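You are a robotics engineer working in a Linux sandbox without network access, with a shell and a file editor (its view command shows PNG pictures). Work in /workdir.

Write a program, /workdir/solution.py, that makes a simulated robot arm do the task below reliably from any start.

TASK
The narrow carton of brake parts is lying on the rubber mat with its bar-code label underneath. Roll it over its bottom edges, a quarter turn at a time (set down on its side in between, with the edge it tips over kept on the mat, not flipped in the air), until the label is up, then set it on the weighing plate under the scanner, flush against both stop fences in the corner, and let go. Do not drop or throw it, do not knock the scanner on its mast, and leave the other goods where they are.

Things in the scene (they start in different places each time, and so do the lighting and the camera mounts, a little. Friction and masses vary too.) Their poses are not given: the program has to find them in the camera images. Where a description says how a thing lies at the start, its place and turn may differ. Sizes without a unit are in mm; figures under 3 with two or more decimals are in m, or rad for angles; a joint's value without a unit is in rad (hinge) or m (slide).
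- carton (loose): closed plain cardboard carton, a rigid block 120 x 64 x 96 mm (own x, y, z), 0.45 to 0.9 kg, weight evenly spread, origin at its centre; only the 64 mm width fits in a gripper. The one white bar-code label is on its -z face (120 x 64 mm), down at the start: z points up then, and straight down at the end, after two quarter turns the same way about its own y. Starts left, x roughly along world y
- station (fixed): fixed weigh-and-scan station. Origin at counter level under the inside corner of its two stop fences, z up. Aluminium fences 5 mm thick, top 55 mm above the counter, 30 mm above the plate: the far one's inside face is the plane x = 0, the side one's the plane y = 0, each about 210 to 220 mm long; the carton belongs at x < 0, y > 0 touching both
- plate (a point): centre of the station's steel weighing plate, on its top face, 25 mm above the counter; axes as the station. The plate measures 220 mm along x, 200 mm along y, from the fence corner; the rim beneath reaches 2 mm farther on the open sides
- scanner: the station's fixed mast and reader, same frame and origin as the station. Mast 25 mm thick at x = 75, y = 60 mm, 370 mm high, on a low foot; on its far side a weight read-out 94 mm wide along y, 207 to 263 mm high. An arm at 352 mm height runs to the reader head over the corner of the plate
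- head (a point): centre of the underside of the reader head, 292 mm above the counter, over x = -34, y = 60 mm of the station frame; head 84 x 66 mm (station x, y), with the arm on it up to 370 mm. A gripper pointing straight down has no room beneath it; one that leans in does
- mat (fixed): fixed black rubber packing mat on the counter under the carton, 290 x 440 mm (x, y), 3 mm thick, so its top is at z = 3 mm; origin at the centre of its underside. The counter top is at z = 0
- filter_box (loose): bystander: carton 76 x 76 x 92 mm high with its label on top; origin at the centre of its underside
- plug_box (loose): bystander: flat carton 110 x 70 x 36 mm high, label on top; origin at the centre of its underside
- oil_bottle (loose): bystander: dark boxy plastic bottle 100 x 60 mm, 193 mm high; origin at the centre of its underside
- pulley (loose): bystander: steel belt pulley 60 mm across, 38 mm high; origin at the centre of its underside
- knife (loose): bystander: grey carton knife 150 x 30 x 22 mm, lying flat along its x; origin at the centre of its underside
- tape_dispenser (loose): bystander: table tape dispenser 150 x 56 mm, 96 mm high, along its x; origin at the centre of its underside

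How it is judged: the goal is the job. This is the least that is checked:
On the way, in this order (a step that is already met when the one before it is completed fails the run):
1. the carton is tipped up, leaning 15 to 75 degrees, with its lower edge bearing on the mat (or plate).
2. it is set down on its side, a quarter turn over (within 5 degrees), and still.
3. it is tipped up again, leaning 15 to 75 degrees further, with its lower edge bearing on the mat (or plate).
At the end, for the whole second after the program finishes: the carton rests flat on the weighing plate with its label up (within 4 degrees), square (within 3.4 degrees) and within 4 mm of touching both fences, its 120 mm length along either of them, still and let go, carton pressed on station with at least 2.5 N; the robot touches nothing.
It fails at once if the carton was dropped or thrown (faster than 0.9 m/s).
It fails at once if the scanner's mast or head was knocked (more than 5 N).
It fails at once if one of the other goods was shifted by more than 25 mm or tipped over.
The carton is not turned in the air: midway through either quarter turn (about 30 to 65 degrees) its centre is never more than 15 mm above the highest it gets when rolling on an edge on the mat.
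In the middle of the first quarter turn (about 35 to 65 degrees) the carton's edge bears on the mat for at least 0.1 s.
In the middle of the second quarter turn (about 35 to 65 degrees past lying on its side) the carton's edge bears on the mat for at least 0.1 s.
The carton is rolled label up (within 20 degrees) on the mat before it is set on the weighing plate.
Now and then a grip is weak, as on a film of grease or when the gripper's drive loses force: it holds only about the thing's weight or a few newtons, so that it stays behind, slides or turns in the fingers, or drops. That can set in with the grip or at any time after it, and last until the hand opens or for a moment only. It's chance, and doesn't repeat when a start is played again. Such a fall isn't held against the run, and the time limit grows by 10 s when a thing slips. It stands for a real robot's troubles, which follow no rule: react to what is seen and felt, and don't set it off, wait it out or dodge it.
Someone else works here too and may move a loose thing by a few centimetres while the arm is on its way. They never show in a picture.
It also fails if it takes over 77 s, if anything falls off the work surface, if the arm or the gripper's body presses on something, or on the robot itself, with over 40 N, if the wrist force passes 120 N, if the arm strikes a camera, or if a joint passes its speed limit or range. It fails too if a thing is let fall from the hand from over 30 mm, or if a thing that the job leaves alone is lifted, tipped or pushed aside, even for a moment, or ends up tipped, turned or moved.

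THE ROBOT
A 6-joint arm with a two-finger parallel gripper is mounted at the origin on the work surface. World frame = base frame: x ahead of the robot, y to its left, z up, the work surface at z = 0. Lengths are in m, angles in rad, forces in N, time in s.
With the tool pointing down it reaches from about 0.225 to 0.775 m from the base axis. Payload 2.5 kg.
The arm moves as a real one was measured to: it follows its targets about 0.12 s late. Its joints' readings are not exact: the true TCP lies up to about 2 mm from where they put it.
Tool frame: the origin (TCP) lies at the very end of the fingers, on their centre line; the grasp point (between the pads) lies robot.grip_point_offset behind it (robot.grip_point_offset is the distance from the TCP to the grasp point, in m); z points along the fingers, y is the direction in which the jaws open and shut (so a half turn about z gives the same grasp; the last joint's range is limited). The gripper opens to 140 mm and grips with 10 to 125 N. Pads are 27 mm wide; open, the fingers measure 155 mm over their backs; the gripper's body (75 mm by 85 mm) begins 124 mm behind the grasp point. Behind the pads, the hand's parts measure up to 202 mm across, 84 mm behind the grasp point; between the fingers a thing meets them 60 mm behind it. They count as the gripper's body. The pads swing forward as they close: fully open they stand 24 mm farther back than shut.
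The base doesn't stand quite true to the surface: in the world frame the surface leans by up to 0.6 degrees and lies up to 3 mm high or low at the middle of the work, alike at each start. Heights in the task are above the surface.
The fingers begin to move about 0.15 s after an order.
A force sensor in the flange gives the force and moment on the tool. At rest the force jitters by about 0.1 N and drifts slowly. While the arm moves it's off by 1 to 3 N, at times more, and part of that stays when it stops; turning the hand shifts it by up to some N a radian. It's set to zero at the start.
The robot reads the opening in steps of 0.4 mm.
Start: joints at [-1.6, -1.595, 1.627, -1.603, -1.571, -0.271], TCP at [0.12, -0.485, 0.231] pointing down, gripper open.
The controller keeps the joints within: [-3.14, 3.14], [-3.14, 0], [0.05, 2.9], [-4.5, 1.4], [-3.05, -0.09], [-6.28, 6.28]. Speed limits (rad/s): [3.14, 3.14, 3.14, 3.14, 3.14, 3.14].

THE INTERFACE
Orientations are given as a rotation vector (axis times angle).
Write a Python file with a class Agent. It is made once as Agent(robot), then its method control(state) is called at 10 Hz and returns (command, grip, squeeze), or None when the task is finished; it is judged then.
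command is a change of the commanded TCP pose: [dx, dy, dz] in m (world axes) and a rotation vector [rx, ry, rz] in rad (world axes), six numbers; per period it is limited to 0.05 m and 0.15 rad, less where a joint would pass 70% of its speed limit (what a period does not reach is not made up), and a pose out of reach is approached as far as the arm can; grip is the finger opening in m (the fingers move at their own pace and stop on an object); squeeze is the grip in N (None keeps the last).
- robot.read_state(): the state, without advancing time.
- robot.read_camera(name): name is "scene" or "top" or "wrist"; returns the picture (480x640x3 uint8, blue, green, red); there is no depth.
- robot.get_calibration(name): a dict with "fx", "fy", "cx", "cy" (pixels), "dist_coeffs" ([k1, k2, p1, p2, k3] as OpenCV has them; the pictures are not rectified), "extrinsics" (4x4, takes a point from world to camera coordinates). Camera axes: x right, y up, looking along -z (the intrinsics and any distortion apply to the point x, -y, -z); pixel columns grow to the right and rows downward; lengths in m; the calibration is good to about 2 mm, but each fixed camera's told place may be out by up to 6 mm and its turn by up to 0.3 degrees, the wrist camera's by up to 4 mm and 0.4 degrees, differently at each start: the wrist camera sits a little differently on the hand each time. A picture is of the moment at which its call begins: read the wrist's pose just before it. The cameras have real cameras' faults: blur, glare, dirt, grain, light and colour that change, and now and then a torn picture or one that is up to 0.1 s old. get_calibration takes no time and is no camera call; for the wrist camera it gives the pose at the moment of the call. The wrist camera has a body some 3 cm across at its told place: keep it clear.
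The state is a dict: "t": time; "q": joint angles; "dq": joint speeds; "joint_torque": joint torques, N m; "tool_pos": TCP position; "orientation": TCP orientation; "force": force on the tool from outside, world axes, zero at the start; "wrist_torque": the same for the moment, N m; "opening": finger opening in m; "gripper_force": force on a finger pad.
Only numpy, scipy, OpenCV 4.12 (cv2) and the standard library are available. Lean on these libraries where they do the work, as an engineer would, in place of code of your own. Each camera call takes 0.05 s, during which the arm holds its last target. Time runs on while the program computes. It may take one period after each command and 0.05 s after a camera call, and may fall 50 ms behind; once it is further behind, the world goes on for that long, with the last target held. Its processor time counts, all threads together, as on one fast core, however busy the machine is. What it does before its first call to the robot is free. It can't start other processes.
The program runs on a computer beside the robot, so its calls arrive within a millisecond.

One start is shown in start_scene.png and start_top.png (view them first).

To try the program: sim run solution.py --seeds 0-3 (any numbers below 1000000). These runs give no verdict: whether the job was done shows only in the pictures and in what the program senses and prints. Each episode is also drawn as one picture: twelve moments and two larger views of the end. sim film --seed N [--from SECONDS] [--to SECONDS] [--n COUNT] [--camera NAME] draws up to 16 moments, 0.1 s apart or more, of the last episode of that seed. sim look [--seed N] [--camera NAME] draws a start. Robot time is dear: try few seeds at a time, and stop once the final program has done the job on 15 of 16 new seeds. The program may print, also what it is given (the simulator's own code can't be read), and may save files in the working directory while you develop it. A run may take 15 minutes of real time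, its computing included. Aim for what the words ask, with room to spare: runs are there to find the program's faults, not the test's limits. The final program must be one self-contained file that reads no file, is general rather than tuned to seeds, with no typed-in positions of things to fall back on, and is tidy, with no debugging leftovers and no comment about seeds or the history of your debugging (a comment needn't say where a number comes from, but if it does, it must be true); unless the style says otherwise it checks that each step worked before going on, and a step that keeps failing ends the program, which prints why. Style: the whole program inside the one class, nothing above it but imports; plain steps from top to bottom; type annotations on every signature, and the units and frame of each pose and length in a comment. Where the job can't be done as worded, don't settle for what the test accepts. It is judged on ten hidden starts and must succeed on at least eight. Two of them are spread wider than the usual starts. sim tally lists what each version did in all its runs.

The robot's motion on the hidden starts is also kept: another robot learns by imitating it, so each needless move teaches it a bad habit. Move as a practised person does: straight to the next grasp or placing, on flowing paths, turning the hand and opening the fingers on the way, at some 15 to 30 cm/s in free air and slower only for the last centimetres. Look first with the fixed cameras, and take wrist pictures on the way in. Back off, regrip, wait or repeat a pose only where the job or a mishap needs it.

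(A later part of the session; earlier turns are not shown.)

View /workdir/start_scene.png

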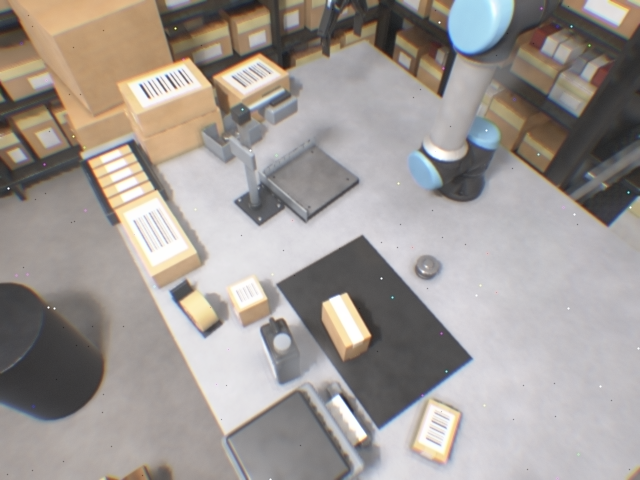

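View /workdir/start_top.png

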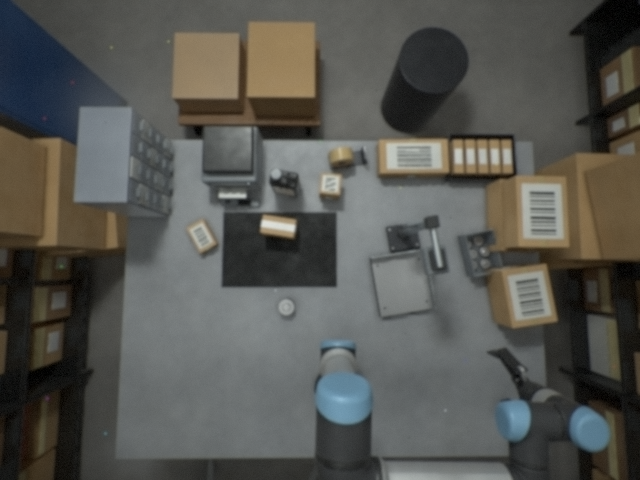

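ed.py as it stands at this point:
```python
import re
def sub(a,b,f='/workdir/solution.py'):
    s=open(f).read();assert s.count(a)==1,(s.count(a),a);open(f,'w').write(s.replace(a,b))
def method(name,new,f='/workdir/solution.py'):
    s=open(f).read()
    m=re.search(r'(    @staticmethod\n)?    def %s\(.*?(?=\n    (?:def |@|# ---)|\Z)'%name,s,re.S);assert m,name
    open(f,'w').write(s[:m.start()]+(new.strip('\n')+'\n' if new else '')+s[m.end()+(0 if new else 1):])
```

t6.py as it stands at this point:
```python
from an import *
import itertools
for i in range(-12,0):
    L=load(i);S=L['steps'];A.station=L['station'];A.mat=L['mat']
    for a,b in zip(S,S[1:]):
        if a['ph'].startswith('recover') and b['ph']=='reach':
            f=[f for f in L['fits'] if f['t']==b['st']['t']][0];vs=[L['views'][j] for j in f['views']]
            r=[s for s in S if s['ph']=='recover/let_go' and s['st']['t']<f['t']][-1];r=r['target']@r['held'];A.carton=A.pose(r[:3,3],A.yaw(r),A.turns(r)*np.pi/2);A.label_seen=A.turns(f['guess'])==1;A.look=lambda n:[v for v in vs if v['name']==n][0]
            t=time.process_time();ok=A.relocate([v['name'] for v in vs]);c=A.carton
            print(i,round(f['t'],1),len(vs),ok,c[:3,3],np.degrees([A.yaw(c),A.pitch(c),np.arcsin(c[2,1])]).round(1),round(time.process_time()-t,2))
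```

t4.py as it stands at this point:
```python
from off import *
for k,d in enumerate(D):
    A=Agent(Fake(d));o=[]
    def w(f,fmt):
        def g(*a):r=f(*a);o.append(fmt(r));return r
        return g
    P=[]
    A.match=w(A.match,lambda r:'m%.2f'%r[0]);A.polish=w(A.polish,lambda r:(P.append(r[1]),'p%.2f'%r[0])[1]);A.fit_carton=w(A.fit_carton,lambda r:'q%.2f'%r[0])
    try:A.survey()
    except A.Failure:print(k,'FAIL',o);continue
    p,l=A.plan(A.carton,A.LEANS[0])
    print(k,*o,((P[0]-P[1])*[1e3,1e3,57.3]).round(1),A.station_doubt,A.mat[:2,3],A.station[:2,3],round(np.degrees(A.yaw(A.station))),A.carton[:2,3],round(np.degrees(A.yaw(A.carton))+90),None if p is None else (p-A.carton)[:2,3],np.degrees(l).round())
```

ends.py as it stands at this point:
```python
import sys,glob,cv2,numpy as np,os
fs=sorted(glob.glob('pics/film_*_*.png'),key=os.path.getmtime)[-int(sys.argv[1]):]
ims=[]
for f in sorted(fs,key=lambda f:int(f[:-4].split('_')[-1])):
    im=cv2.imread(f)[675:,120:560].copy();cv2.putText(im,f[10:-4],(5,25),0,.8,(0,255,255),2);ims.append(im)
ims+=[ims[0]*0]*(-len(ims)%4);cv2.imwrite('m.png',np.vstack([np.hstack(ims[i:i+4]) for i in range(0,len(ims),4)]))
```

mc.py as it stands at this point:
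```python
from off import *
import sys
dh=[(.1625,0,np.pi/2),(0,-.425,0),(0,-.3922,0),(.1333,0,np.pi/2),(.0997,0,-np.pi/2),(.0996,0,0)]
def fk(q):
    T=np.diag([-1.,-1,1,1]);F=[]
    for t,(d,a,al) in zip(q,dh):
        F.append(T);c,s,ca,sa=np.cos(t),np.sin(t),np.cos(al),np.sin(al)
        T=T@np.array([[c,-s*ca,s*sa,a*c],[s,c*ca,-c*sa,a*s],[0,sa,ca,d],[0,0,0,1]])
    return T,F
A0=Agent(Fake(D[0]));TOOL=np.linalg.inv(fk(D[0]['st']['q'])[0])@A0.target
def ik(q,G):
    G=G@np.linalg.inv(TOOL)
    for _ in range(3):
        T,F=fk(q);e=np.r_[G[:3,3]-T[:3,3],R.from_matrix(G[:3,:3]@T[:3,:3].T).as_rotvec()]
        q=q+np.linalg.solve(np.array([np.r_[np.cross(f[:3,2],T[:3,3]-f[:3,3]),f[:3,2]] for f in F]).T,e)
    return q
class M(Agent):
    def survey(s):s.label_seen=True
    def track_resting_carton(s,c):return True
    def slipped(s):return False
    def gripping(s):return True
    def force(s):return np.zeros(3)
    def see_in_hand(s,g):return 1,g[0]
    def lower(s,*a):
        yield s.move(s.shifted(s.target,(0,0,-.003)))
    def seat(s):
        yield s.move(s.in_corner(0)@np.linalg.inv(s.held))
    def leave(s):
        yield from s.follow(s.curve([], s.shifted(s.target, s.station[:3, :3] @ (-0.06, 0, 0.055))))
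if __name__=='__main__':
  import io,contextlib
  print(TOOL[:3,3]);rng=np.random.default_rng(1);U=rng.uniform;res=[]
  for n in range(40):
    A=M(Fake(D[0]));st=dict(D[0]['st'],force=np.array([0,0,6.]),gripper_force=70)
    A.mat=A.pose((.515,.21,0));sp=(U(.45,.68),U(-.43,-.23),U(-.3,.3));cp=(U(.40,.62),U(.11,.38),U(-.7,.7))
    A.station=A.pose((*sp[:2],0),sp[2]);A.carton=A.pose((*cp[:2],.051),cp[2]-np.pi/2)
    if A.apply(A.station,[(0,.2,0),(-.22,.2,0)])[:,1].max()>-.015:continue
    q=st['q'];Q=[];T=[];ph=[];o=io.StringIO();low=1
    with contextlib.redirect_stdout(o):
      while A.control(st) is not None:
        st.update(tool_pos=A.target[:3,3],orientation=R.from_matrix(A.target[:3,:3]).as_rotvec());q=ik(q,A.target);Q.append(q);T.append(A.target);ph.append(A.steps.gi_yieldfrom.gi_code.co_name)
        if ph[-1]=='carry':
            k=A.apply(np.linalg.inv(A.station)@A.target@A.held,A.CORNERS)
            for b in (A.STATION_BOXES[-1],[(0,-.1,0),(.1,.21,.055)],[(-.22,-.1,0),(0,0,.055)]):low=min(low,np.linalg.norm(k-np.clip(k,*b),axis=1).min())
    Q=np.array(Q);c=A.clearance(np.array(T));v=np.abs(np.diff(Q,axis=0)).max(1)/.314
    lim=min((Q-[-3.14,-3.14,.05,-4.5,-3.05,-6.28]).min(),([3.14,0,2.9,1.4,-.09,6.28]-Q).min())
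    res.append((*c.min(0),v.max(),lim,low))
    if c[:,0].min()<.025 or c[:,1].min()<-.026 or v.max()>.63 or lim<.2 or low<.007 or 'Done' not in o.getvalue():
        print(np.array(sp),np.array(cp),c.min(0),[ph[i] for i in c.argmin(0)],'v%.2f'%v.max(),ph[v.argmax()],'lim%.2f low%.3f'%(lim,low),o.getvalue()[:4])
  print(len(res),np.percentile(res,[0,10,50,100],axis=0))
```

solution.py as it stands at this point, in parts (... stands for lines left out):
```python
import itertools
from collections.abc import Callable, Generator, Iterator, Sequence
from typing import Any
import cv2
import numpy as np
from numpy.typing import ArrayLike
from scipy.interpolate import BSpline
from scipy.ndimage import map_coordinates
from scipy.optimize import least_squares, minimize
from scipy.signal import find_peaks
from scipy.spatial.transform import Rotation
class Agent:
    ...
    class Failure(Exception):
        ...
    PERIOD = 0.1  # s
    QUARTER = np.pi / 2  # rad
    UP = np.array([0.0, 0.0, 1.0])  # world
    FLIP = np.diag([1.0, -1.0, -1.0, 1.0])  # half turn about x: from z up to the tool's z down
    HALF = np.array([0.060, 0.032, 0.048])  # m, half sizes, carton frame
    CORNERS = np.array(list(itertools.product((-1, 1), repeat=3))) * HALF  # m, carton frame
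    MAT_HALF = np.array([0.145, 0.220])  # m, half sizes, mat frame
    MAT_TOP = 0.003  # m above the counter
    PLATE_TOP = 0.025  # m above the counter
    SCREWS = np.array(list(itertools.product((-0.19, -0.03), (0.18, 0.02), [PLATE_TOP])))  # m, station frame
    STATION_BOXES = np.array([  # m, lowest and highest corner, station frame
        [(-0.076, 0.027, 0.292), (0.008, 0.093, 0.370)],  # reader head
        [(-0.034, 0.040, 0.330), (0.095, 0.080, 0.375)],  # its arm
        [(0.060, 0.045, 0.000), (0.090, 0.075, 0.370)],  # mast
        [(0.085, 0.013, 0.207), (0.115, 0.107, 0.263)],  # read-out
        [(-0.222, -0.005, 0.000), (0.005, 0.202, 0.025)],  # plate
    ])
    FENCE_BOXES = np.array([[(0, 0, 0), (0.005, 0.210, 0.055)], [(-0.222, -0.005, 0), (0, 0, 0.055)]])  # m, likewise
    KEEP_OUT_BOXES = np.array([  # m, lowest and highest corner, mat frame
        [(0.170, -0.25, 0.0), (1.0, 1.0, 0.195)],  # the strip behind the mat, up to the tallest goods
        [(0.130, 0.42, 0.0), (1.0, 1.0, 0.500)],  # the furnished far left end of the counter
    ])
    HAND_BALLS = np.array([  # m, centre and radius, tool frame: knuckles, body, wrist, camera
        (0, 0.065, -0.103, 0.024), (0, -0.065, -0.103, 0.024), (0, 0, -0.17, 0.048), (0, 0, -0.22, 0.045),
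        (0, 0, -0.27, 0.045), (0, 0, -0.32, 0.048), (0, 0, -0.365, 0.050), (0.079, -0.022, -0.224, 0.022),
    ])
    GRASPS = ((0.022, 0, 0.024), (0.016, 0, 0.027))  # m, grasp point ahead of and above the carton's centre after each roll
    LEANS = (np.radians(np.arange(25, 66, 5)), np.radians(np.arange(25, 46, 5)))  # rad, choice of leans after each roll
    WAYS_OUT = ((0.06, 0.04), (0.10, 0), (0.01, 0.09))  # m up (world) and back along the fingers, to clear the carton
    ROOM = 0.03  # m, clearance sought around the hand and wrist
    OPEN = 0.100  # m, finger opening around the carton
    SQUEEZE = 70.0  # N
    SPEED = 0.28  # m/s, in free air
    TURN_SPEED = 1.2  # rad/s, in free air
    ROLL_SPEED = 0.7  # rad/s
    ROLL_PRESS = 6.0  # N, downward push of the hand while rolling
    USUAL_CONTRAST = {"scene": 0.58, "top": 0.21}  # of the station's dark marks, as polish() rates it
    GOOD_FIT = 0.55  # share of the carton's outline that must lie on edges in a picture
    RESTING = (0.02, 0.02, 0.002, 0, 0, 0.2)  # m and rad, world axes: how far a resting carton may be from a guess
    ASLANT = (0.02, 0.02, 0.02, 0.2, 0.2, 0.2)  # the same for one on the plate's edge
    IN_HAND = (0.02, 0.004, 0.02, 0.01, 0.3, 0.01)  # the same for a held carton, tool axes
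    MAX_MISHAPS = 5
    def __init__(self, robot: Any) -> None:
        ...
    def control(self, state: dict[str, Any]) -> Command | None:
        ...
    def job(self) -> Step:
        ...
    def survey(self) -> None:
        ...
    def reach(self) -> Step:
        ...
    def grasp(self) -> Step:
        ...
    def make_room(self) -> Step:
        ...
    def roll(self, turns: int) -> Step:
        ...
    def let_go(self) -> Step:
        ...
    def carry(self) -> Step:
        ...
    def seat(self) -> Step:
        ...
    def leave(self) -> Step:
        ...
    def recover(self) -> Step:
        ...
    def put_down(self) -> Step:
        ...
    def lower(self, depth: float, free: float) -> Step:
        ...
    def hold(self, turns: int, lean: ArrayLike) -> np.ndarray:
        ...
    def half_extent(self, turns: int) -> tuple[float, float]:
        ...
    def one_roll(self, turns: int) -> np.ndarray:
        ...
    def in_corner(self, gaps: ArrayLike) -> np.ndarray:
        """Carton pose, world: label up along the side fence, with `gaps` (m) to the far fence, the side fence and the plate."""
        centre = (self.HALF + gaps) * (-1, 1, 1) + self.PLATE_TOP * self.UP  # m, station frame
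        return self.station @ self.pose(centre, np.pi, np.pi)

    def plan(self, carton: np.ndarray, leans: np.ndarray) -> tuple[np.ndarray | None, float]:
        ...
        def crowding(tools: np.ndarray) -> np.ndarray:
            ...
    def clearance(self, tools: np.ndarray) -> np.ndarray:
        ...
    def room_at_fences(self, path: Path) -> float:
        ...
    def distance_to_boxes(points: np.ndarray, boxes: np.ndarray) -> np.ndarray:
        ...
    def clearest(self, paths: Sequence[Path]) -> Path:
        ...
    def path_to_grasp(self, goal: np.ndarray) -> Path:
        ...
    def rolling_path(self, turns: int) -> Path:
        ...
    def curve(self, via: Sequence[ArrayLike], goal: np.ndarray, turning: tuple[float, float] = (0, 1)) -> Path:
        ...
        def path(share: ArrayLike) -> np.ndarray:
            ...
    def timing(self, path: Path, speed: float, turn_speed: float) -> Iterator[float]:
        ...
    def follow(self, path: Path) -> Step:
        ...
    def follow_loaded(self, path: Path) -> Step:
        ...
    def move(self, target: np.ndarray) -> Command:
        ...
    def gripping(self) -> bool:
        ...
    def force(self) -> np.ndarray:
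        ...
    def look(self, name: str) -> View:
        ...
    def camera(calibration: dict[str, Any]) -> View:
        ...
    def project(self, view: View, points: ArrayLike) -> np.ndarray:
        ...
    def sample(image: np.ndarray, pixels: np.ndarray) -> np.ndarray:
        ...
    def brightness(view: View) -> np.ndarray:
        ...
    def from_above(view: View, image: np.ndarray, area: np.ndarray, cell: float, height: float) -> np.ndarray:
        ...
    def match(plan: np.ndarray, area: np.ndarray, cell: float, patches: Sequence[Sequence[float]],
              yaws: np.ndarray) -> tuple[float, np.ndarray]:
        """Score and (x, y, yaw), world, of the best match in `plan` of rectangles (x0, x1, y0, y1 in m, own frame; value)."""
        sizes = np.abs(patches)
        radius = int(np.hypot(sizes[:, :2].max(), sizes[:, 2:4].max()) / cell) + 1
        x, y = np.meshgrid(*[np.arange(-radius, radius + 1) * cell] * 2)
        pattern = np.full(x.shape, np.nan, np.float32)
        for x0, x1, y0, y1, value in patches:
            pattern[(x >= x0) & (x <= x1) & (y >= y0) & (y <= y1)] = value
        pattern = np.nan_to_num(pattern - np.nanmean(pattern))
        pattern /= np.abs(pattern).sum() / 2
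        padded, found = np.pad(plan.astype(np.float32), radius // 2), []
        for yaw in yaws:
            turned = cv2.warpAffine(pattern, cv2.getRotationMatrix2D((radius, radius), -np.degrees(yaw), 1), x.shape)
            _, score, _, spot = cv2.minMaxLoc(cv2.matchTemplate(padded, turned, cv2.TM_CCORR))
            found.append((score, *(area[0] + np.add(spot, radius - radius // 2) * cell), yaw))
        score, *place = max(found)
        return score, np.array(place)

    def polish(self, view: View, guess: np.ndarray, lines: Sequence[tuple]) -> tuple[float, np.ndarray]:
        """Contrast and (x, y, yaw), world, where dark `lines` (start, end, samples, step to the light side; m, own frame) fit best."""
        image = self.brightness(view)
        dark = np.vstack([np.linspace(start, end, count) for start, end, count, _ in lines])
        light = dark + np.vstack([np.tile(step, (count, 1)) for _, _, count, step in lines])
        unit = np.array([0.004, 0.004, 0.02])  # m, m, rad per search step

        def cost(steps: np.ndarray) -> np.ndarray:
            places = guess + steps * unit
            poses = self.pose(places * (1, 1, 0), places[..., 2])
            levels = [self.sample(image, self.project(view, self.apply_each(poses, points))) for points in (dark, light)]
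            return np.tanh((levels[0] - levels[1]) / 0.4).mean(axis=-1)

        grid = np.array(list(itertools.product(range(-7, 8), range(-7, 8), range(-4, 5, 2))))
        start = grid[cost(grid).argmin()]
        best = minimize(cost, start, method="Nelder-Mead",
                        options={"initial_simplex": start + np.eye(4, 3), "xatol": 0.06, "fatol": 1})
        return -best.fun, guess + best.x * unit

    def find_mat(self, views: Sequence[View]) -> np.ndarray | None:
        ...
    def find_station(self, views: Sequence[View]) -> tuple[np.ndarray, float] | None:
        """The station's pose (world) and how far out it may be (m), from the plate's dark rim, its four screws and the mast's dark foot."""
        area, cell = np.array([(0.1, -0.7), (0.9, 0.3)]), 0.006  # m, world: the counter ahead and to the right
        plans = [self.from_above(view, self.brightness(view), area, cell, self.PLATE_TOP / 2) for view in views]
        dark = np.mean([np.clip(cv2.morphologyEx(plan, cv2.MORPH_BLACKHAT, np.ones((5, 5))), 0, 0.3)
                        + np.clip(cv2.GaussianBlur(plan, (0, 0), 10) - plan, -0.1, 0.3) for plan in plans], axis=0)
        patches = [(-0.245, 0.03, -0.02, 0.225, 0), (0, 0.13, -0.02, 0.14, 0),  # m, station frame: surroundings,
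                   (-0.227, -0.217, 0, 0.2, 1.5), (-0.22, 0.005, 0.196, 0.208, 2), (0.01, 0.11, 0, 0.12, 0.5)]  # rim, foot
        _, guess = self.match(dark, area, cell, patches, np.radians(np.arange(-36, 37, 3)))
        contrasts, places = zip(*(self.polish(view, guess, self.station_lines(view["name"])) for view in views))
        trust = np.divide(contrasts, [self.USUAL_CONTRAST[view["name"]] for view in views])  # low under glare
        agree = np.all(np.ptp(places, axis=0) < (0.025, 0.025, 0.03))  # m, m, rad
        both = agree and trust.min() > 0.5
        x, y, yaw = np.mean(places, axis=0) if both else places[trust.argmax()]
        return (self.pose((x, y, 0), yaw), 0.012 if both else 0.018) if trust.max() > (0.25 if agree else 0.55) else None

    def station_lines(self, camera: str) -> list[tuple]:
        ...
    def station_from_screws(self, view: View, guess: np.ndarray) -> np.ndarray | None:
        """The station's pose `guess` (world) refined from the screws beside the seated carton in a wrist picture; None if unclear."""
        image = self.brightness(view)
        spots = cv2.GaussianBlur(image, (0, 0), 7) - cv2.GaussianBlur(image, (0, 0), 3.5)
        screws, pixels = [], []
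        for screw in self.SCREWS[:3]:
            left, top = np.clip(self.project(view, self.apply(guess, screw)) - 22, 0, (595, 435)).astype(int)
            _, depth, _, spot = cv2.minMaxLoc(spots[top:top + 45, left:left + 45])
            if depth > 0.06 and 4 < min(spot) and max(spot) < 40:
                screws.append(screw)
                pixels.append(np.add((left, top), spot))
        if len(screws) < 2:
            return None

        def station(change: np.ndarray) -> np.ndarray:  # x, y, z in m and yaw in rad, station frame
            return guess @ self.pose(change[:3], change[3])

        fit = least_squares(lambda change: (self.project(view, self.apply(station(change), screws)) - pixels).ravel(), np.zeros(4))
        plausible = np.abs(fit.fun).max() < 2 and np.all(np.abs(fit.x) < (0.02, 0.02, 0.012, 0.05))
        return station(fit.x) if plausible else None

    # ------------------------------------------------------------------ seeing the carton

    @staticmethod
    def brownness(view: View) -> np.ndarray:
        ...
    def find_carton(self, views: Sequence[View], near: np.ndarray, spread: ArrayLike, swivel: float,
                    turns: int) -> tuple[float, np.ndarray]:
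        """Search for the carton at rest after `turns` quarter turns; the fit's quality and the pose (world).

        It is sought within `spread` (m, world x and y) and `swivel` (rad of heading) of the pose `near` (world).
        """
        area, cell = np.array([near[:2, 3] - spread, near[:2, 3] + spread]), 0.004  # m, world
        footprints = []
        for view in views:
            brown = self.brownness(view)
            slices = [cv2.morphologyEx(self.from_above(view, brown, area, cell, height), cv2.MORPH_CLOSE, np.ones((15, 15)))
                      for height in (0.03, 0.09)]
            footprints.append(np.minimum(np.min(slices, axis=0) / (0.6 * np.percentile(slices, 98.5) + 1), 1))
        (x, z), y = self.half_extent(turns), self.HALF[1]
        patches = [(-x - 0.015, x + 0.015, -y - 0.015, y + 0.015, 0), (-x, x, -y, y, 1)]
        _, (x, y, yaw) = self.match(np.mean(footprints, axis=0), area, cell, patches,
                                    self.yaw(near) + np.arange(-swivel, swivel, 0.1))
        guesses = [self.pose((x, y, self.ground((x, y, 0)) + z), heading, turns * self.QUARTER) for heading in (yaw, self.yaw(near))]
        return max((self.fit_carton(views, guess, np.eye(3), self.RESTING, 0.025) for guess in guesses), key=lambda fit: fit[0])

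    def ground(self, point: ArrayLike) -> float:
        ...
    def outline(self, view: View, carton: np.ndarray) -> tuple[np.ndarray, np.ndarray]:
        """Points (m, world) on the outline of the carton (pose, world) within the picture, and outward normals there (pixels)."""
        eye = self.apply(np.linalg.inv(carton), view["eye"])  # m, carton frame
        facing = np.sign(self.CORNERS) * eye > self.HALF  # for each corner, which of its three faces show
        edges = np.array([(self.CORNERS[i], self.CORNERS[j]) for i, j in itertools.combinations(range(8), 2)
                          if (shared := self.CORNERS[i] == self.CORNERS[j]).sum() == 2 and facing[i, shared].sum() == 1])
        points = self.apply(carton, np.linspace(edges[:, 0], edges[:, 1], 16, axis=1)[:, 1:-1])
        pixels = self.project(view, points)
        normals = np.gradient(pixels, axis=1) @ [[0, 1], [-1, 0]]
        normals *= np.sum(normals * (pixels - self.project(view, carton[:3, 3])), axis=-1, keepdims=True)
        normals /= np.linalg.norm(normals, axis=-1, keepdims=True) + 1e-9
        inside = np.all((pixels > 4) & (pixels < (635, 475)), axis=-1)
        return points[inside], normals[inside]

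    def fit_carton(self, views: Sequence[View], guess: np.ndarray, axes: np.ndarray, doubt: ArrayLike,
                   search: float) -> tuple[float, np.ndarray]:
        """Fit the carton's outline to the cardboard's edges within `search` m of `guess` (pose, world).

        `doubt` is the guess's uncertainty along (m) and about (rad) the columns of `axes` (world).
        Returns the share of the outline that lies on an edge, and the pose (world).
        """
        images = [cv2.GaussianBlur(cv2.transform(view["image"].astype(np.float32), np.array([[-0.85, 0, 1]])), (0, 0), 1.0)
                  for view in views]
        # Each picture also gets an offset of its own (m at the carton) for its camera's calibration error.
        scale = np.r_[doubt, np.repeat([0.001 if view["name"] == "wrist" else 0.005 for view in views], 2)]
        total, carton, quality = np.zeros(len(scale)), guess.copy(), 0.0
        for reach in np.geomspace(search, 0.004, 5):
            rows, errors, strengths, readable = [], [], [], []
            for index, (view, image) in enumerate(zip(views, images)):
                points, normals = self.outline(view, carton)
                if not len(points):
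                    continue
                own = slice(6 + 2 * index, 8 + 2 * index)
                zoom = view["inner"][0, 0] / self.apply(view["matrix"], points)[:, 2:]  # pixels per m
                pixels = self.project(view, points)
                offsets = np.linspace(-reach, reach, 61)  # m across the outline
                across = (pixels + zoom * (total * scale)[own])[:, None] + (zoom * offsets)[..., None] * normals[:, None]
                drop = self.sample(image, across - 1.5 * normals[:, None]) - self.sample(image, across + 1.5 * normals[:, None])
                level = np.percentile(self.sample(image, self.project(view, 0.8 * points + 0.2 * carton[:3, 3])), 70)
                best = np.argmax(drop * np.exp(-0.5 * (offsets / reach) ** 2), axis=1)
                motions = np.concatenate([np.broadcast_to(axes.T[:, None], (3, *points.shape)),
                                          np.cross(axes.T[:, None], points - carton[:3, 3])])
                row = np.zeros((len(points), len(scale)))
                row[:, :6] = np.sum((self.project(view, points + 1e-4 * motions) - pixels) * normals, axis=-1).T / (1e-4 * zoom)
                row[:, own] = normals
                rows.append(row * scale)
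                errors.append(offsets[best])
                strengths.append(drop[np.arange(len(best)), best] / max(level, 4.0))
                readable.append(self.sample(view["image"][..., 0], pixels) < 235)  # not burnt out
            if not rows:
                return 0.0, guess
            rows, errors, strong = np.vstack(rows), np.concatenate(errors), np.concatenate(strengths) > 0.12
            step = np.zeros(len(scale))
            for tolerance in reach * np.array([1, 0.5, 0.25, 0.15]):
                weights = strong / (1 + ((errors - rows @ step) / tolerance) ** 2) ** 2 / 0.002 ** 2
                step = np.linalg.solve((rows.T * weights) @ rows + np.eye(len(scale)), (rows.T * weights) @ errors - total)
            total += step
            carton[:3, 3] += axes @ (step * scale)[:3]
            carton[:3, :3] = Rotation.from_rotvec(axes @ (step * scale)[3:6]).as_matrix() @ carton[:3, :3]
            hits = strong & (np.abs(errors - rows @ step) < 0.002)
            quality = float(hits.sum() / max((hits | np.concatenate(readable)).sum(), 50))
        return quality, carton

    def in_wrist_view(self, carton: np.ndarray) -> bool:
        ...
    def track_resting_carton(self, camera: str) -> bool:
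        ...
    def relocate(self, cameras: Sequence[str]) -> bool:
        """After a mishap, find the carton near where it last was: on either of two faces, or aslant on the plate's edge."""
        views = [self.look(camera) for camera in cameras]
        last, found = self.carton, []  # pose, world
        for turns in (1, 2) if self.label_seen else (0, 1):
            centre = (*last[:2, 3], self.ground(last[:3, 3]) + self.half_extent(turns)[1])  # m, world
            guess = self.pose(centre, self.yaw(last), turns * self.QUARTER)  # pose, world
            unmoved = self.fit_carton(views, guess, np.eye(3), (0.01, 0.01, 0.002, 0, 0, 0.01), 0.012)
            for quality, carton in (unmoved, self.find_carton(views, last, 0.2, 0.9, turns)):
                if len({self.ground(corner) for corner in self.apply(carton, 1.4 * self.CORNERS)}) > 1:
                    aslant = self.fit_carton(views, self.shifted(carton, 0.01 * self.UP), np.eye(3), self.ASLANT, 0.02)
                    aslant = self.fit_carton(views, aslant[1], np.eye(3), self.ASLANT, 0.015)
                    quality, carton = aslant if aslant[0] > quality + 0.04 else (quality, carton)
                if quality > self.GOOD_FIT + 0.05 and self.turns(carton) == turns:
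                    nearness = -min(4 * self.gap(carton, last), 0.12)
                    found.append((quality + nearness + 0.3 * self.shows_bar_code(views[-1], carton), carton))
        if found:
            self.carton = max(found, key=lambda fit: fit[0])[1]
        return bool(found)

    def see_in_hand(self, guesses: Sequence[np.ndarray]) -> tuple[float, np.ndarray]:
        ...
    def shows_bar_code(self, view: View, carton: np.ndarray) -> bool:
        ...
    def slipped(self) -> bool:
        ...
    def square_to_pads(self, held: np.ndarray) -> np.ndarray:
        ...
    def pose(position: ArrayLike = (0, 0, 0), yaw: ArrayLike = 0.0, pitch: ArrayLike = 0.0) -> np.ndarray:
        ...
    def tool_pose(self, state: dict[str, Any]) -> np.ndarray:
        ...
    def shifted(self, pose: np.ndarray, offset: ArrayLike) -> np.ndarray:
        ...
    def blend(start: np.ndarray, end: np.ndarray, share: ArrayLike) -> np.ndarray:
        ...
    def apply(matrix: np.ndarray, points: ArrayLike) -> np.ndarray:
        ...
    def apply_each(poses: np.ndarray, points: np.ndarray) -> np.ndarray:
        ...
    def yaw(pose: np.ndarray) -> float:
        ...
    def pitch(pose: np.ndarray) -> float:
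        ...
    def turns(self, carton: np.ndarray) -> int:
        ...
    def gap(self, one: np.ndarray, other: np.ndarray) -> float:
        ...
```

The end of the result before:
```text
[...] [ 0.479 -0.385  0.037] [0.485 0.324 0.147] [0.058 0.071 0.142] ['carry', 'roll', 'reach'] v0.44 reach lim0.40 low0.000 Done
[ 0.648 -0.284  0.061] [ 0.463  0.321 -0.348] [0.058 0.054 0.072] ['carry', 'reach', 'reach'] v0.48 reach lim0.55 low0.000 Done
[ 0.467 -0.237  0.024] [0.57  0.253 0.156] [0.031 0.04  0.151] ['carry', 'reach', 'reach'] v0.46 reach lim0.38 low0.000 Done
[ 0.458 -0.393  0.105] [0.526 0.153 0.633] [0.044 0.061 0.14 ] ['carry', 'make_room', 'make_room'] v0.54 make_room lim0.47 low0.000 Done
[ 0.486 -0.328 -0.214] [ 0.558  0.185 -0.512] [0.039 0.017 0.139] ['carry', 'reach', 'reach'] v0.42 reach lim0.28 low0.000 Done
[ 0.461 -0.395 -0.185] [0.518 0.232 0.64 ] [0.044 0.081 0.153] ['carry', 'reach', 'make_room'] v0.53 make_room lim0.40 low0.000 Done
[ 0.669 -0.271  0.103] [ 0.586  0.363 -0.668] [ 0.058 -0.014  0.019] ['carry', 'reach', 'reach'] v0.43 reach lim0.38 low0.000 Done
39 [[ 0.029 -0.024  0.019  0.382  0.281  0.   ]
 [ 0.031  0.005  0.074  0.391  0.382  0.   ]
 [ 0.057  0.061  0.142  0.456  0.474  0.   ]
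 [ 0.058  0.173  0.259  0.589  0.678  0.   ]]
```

```bash
cd /workdir; python3 - <<'E'
from ed import *
sub("s.label_seen=True","s.label_seen=True;s.station_doubt=.012",'mc.py')
sub("""                if quality > self.GOOD_FIT + 0.05 and self.turns(carton) == turns:
                    nearness = -min(4 * self.gap(carton, last), 0.12)
                    found.append((quality + nearness + 0.3""","""                quality -= min(4 * self.gap(carton, last), 0.12)  # a pose far from the last needs better evidence
                if quality > self.GOOD_FIT - 0.05 and self.turns(carton) == turns:
                    found.append((quality + 0.3""")
sub("with `gaps` (m) to the far fence, the side fence and the plate.","`gaps` (m) off the far fence, side fence and plate.")
sub("Score and (x, y, yaw), world, of the best match in `plan` of rectangles (x0, x1, y0, y1 in m, own frame; value).","Score and place (x, y in m and yaw, world) of the best match of `patches` in `plan`.\n\n        A patch is a rectangle (x0, x1, y0, y1 in m, the thing's own frame) and its value.\n        ")
sub("Contrast and (x, y, yaw), world, where dark `lines` (start, end, samples, step to the light side; m, own frame) fit best.","Contrast and place (x, y in m and yaw, world) near `guess` where the dark `lines` fit best.\n\n        A line is its start, end, sample count and step to the light side (m, the thing's own frame).\n        ")
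sub(", from the plate's dark rim, its four screws and the mast's dark foot.",", from its dark rim, screws and mast foot.")
sub("refined from the screws beside the seated carton in a wrist picture; None if unclear.","refined from the plate's screws in a wrist picture; None if unclear.")
sub("""        fit = least_squares(lambda change: (self.project(view, self.apply(station(change), screws)) - pixels).ravel(), np.zeros(4))
""","""        def misses(change: np.ndarray) -> np.ndarray:  # pixels
            return (self.project(view, self.apply(station(change), screws)) - pixels).ravel()

        fit = least_squares(misses, np.zeros(4))
""")
sub("""        guesses = [self.pose((x, y, self.ground((x, y, 0)) + z), heading, turns * self.QUARTER) for heading in (yaw, self.yaw(near))]
        return max((self.fit_carton(views, guess, np.eye(3), self.RESTING, 0.025) for guess in guesses), key=lambda fit: fit[0])
""","""        centre = (x, y, self.ground((x, y, 0)) + z)  # m, world
        fits = [self.fit_carton(views, self.pose(centre, heading, turns * self.QUARTER), np.eye(3), self.RESTING, 0.025)
                for heading in (yaw, self.yaw(near))]
        return max(fits, key=lambda fit: fit[0])
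""")
sub("Points (m, world) on the outline of the carton (pose, world) within the picture, and outward normals there (pixels).","Points (m, world) on the pictured outline of the carton (pose, world), and outward normals (pixels).")
sub("""                drop = self.sample(image, across - 1.5 * normals[:, None]) - self.sample(image, across + 1.5 * normals[:, None])
""","""                outwards = 1.5 * normals[:, None]  # pixels
                drop = self.sample(image, across - outwards) - self.sample(image, across + outwards)
""")
sub("""                row[:, :6] = np.sum((self.project(view, points + 1e-4 * motions) - pixels) * normals, axis=-1).T / (1e-4 * zoom)
""","""                flow = (self.project(view, points + 1e-4 * motions) - pixels) / 1e-4  # pixels per m or rad
                row[:, :6] = np.sum(flow * normals, axis=-1).T / zoom
""")
E
python3 t6.py | tail -5; python3 mc.py; python3 t4.py | grep -c FAIL; sim run solution.py --seeds 200-203 | grep -v drawn; python3 ends.py 4
```

View /workdir/m.png

```text
-5 26.3 1 True [0.457 0.324 0.063] [-90.9  90.    0. ] 0.09
-4 18.5 2 False [ 0.49  -0.017  0.088] [-143.5  180.     0. ] 0.25
-3 18.3 2 True [ 0.561 -0.041  0.052] [-154.1  181.4   -2.4] 0.32
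-2 23.2 1 True [ 0.56  -0.278  0.071] [173.1 180.    0. ] 0.12
-1 18.9 1 True [ 0.452 -0.004  0.063] [-151.7  167.4    3. ] 0.18
[-0.001 -0.     0.244]
39 [[ 0.029 -0.024  0.019  0.382  0.266  0.008]
 [ 0.036  0.005  0.074  0.391  0.386  0.008]
 [ 0.057  0.061  0.142  0.456  0.524  0.008]
 [ 0.062  0.174  0.259  0.589  0.696  0.008]]
0
seed 200: ran (24.17 s, 0.32 s of it while the program computed)
  peaks (forces smoothed over 0.04 s; joint_speed as a share of its limit): {'wrist_N': 10.39, 'joint_speed': 0.39}
  printed:
    Seated -0.1 and 0.5 mm from the fences as seen, 0.0 degrees off square.
    Done at 22.8 s: the carton is label up in the corner.
seed 201: ran (23.42 s, 0.22 s of it while the program computed)
  peaks (forces smoothed over 0.04 s; joint_speed as a share of its limit): {'wrist_N': 10.84, 'joint_speed': 0.45}
  printed:
    Seated -0.8 and 0.1 mm from the fences as seen, 0.8 degrees off square.
    Done at 22.1 s: the carton is label up in the corner.
seed 202: ran (22.82 s, 0.12 s of it while the program computed)
  peaks (forces smoothed over 0.04 s; joint_speed as a share of its limit): {'wrist_N': 21.45, 'joint_speed': 0.49}
  printed:
    Seated -0.8 and 0.5 mm from the fences as seen, 0.2 degrees off square.
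    Done at 21.5 s: the carton is label up in the corner.
seed 203: ran (24.25 s, 0.3 s of it while the program computed)
  peaks (forces smoothed over 0.04 s; joint_speed as a share of its limit): {'wrist_N': 23.99, 'joint_speed': 0.38}; upsets: ['carton was moved 23 mm at 3.7 s']
  printed:
    Seated 0.5 and -0.3 mm from the fences as seen, 0.3 degrees off square.
    Done at 22.9 s: the carton is label up in the corner.
4 run
```

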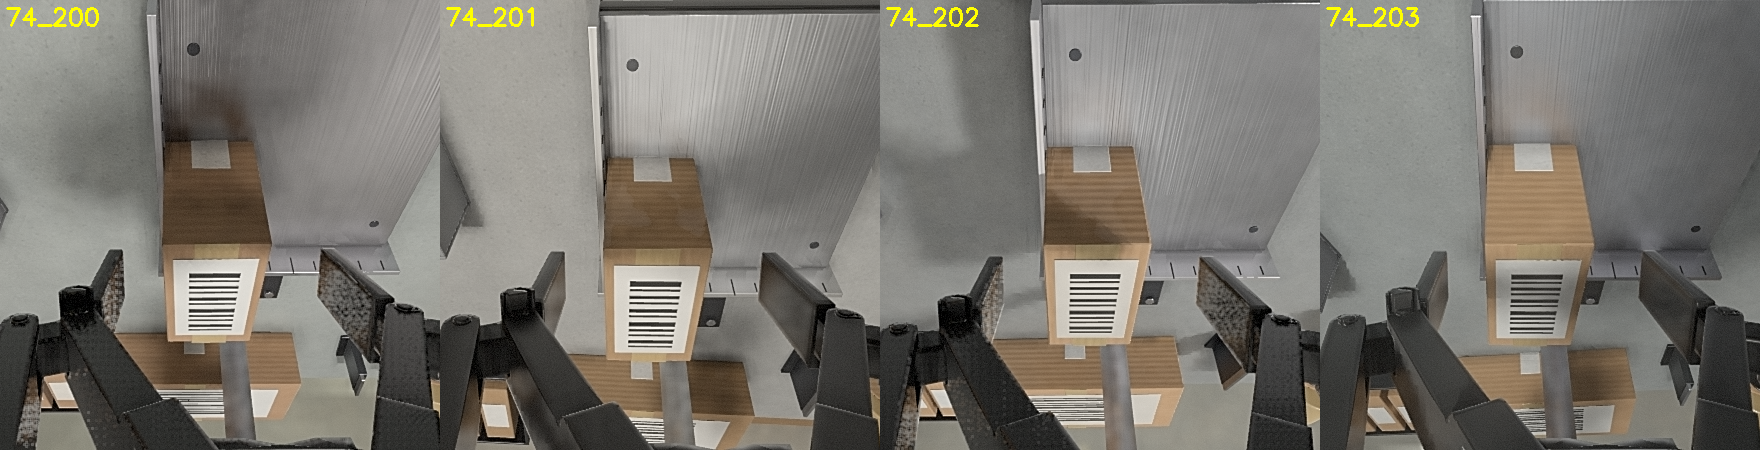

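```bash
cd /workdir; sim run solution.py --seeds 204-209 | grep -v drawn; sim run solution.py --seeds 210-215 | grep -v drawn; python3 ends.py 12; sim tally | tail -12; sim film --seed 205 --from 4.5 --to 17 --n 16
```

View /workdir/m.png

```text
seed 204: ran (24.37 s, 0.12 s of it while the program computed)
  peaks (forces smoothed over 0.04 s; joint_speed as a share of its limit): {'wrist_N': 18.35, 'joint_speed': 0.38}
  printed:
    Seated -4.1 and -1.2 mm from the fences as seen, 1.5 degrees off square.
    Done at 23.0 s: the carton is label up in the corner.
seed 205: ran (24.15 s, 0.25 s of it while the program computed)
  peaks (forces smoothed over 0.04 s; joint_speed as a share of its limit): {'wrist_N': 24.07, 'joint_speed': 0.44}; upsets: ['carton was moved 21 mm at 2.9 s']
  printed:
    Seated -1.9 and -1.6 mm from the fences as seen, 1.5 degrees off square.
    Done at 22.8 s: the carton is label up in the corner.
seed 206: ran (24.47 s, 0.12 s of it while the program computed)
  peaks (forces smoothed over 0.04 s; joint_speed as a share of its limit): {'wrist_N': 10.31, 'joint_speed': 0.47}; upsets: ['carton was moved 22 mm at 3.2 s']
  printed:
    Seated -0.4 and 0.6 mm from the fences as seen, 0.1 degrees off square.
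    Done at 23.1 s: the carton is label up in the corner.
seed 207: ran (23.81 s, 0.26 s of it while the program computed)
  peaks (forces smoothed over 0.04 s; joint_speed as a share of its limit): {'wrist_N': 16.83, 'joint_speed': 0.45}; upsets: ['carton was moved 16 mm at 2.8 s']
  printed:
    Seated 0.6 and -1.5 mm from the fences as seen, 2.0 degrees off square.
    Done at 22.5 s: the carton is label up in the corner.
seed 208: ran (24.22 s, 0.17 s of it while the program computed)
  peaks (forces smoothed over 0.04 s; joint_speed as a share of its limit): {'wrist_N': 12.74, 'joint_speed': 0.47}
  printed:
    Seated 0.5 and -0.9 mm from the fences as seen, 0.8 degrees off square.
    Done at 22.9 s: the carton is label up in the corner.
seed 209: ran (23.94 s, 0.19 s of it while the program computed)
  peaks (forces smoothed over 0.04 s; joint_speed as a share of its limit): {'wrist_N': 11.1, 'joint_speed': 0.45}
  printed:
    Seated 1.1 and -1.2 mm from the fences as seen, 1.4 degrees off square.
    Done at 22.6 s: the carton is label up in the corner.
6 run
seed 210: ran (22.28 s, 0.18 s of it while the program computed)
  peaks (forces smoothed over 0.04 s; joint_speed as a share of its limit): {'wrist_N': 10.77, 'joint_speed': 0.44}; upsets: ['carton was moved 23 mm at 3.1 s']
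  printed:
    Seated -0.4 and -1.8 mm from the fences as seen, 1.2 degrees off square.
    Done at 20.9 s: the carton is label up in the corner.
seed 211: ran (25.12 s, 0.23 s of it while the program computed)
  peaks (forces smoothed over 0.04 s; joint_speed as a share of its limit): {'wrist_N': 14.21, 'joint_speed': 0.55}; upsets: ['carton was moved 22 mm at 3.6 s']
  printed:
    Seated 1.3 and -0.2 mm from the fences as seen, 0.0 degrees off square.
    Done at 23.8 s: the carton is label up in the corner.
seed 212: ran (22.98 s, 0.23 s of it while the program computed)
  peaks (forces smoothed over 0.04 s; joint_speed as a share of its limit): {'wrist_N': 20.51, 'joint_speed': 0.49}
  printed:
    Seated 0.2 and 1.0 mm from the fences as seen, 0.3 degrees off square.
    Done at 21.6 s: the carton is label up in the corner.
seed 213: ran (23.63 s, 0.23 s of it while the program computed)
  peaks (forces smoothed over 0.04 s; joint_speed as a share of its limit): {'wrist_N': 28.16, 'joint_speed': 0.44}
  printed:
    Seated -2.2 and -1.4 mm from the fences as seen, 0.8 degrees off square.
    Done at 22.3 s: the carton is label up in the corner.
seed 214: ran (23.88 s, 0.18 s of it while the program computed)
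  peaks (forces smoothed over 0.04 s; joint_speed as a share of its limit): {'wrist_N': 10.93, 'joint_speed': 0.47}; upsets: ['carton was moved 24 mm at 2.9 s']
  printed:
    Seated 0.6 and 0.8 mm from the fences as seen, 0.2 degrees off square.
    Done at 22.5 s: the carton is label up in the corner.
seed 215: ran (24.05 s, 0.15 s of it while the program computed)
  peaks (forces smoothed over 0.04 s; joint_speed as a share of its limit): {'wrist_N': 13.99, 'joint_speed': 0.41}; upsets: ['carton was moved 25 mm at 2.7 s']
  printed:
    Seated -0.7 and 0.2 mm from the fences as seen, 0.3 degrees off square.
    Done at 22.7 s: the carton is label up in the corner.
6 run
version 2, probe.py: 9 runs, on seeds 1-9; peak wrist force 0 N, highest fall 0 mm, largest shift of a thing to be left alone 0 mm
version 3, dbg.py: 1 runs, on seeds 0; peak wrist force 19 N, highest fall 0 mm, largest shift of a thing to be left alone 0 mm
version 4, dbg.py: 3 runs, on seeds 1-3; peak wrist force 103 N, highest fall 0 mm, largest shift of a thing to be left alone 0 mm
version 5, dbg.py: 4 runs, on seeds 4-7; peak wrist force 44 N, highest fall 0 mm, largest shift of a thing to be left alone 0 mm
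version 6, dbg.py: 2 runs, on seeds 5-6; peak wrist force 19 N, highest fall 0 mm, largest shift of a thing to be left alone 0 mm
version 7, dbg.py: 6 runs, on seeds 5,9-13; peak wrist force 22 N, highest fall 0 mm, largest shift of a thing to be left alone 0 mm
version 8, dbg2.py: 4 runs, on seeds 14-17; peak wrist force 22 N, highest fall 19 mm, largest shift of a thing to be left alone 0 mm
version 9, probe.py: 28 runs, on seeds 100-127; peak wrist force 0 N, highest fall 0 mm, largest shift of a thing to be left alone 0 mm
version 10, dbg2.py: 4 runs, on seeds 16,104-106; peak wrist force 26 N, highest fall 26 mm, largest shift of a thing to be left alone 0 mm
version 11, dbg2.py: 4 runs, on seeds 18-21; peak wrist force 46 N, highest fall 10 mm, largest shift of a thing to be left alone 0 mm
version 12, dbg2.py: 4 runs, on seeds 19,22-24; peak wrist force 30 N, highest fall 14 mm, largest shift of a thing to be left alone 0 mm
version 13, solution.py as it stands: 16 runs, on seeds 200-215; peak wrist force 28 N, highest fall 0 mm, largest shift of a thing to be left alone 0 mm
picture: /workdir/pics/part_1_205.png
```

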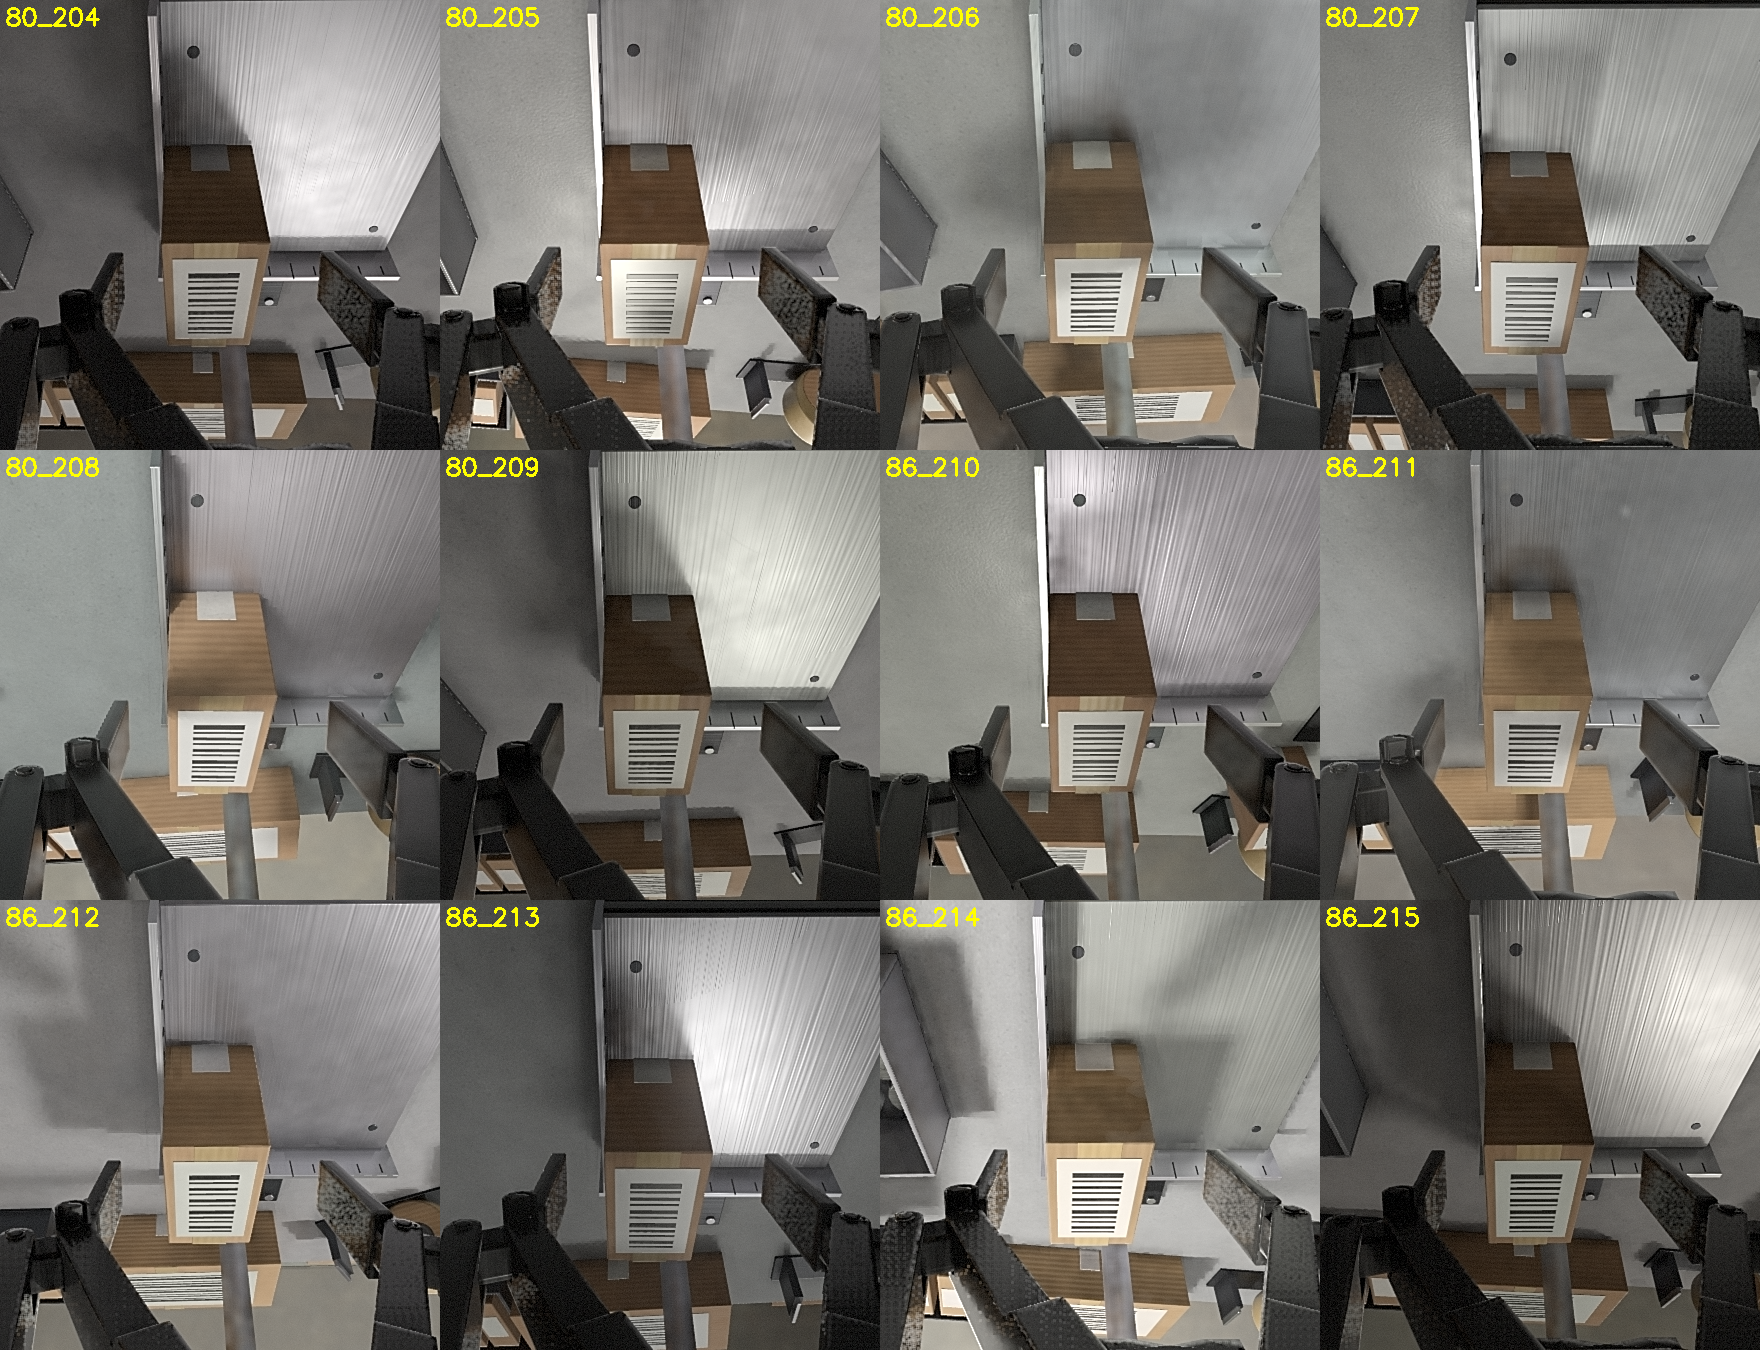

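View /workdir/pics/part_1_205.png

```bash
cd /workdir; grep -niE "seed|debug|pickle|open\(|todo" solution.py; python3 - <<'E'
import ast
t=ast.parse(open('solution.py').read())
print({type(n).__name__ for n in t.body},[f.name for f in ast.walk(t) if isinstance(f,ast.FunctionDef) and (f.returns is None or any(a.annotation is None and a.arg!='self' for a in f.args.args))])
E
sim tally | tail -1
```

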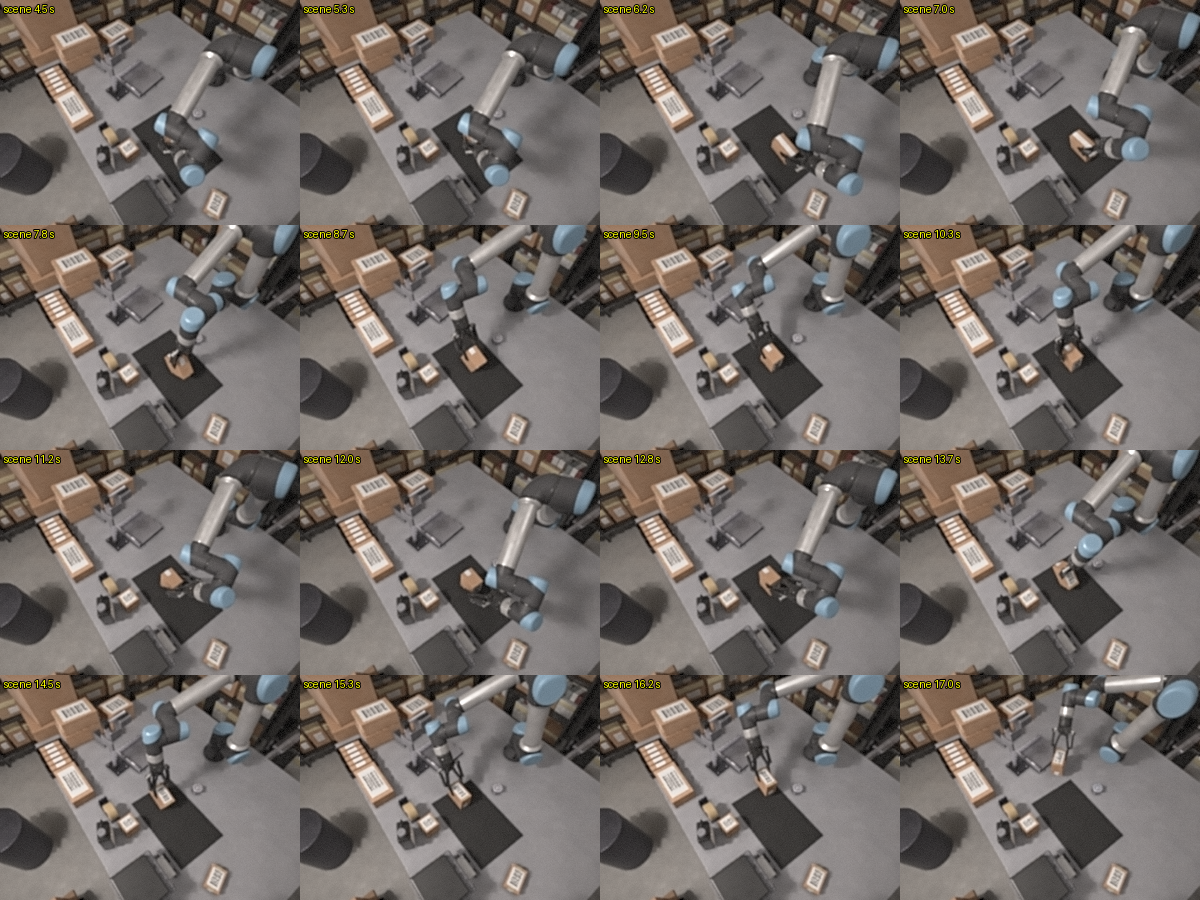

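```text
{'Import', 'ImportFrom', 'ClassDef'} []
version 13, solution.py as it stands: 16 runs, on seeds 200-215; peak wrist force 28 N, highest fall 0 mm, largest shift of a thing to be left alone 0 mm
```

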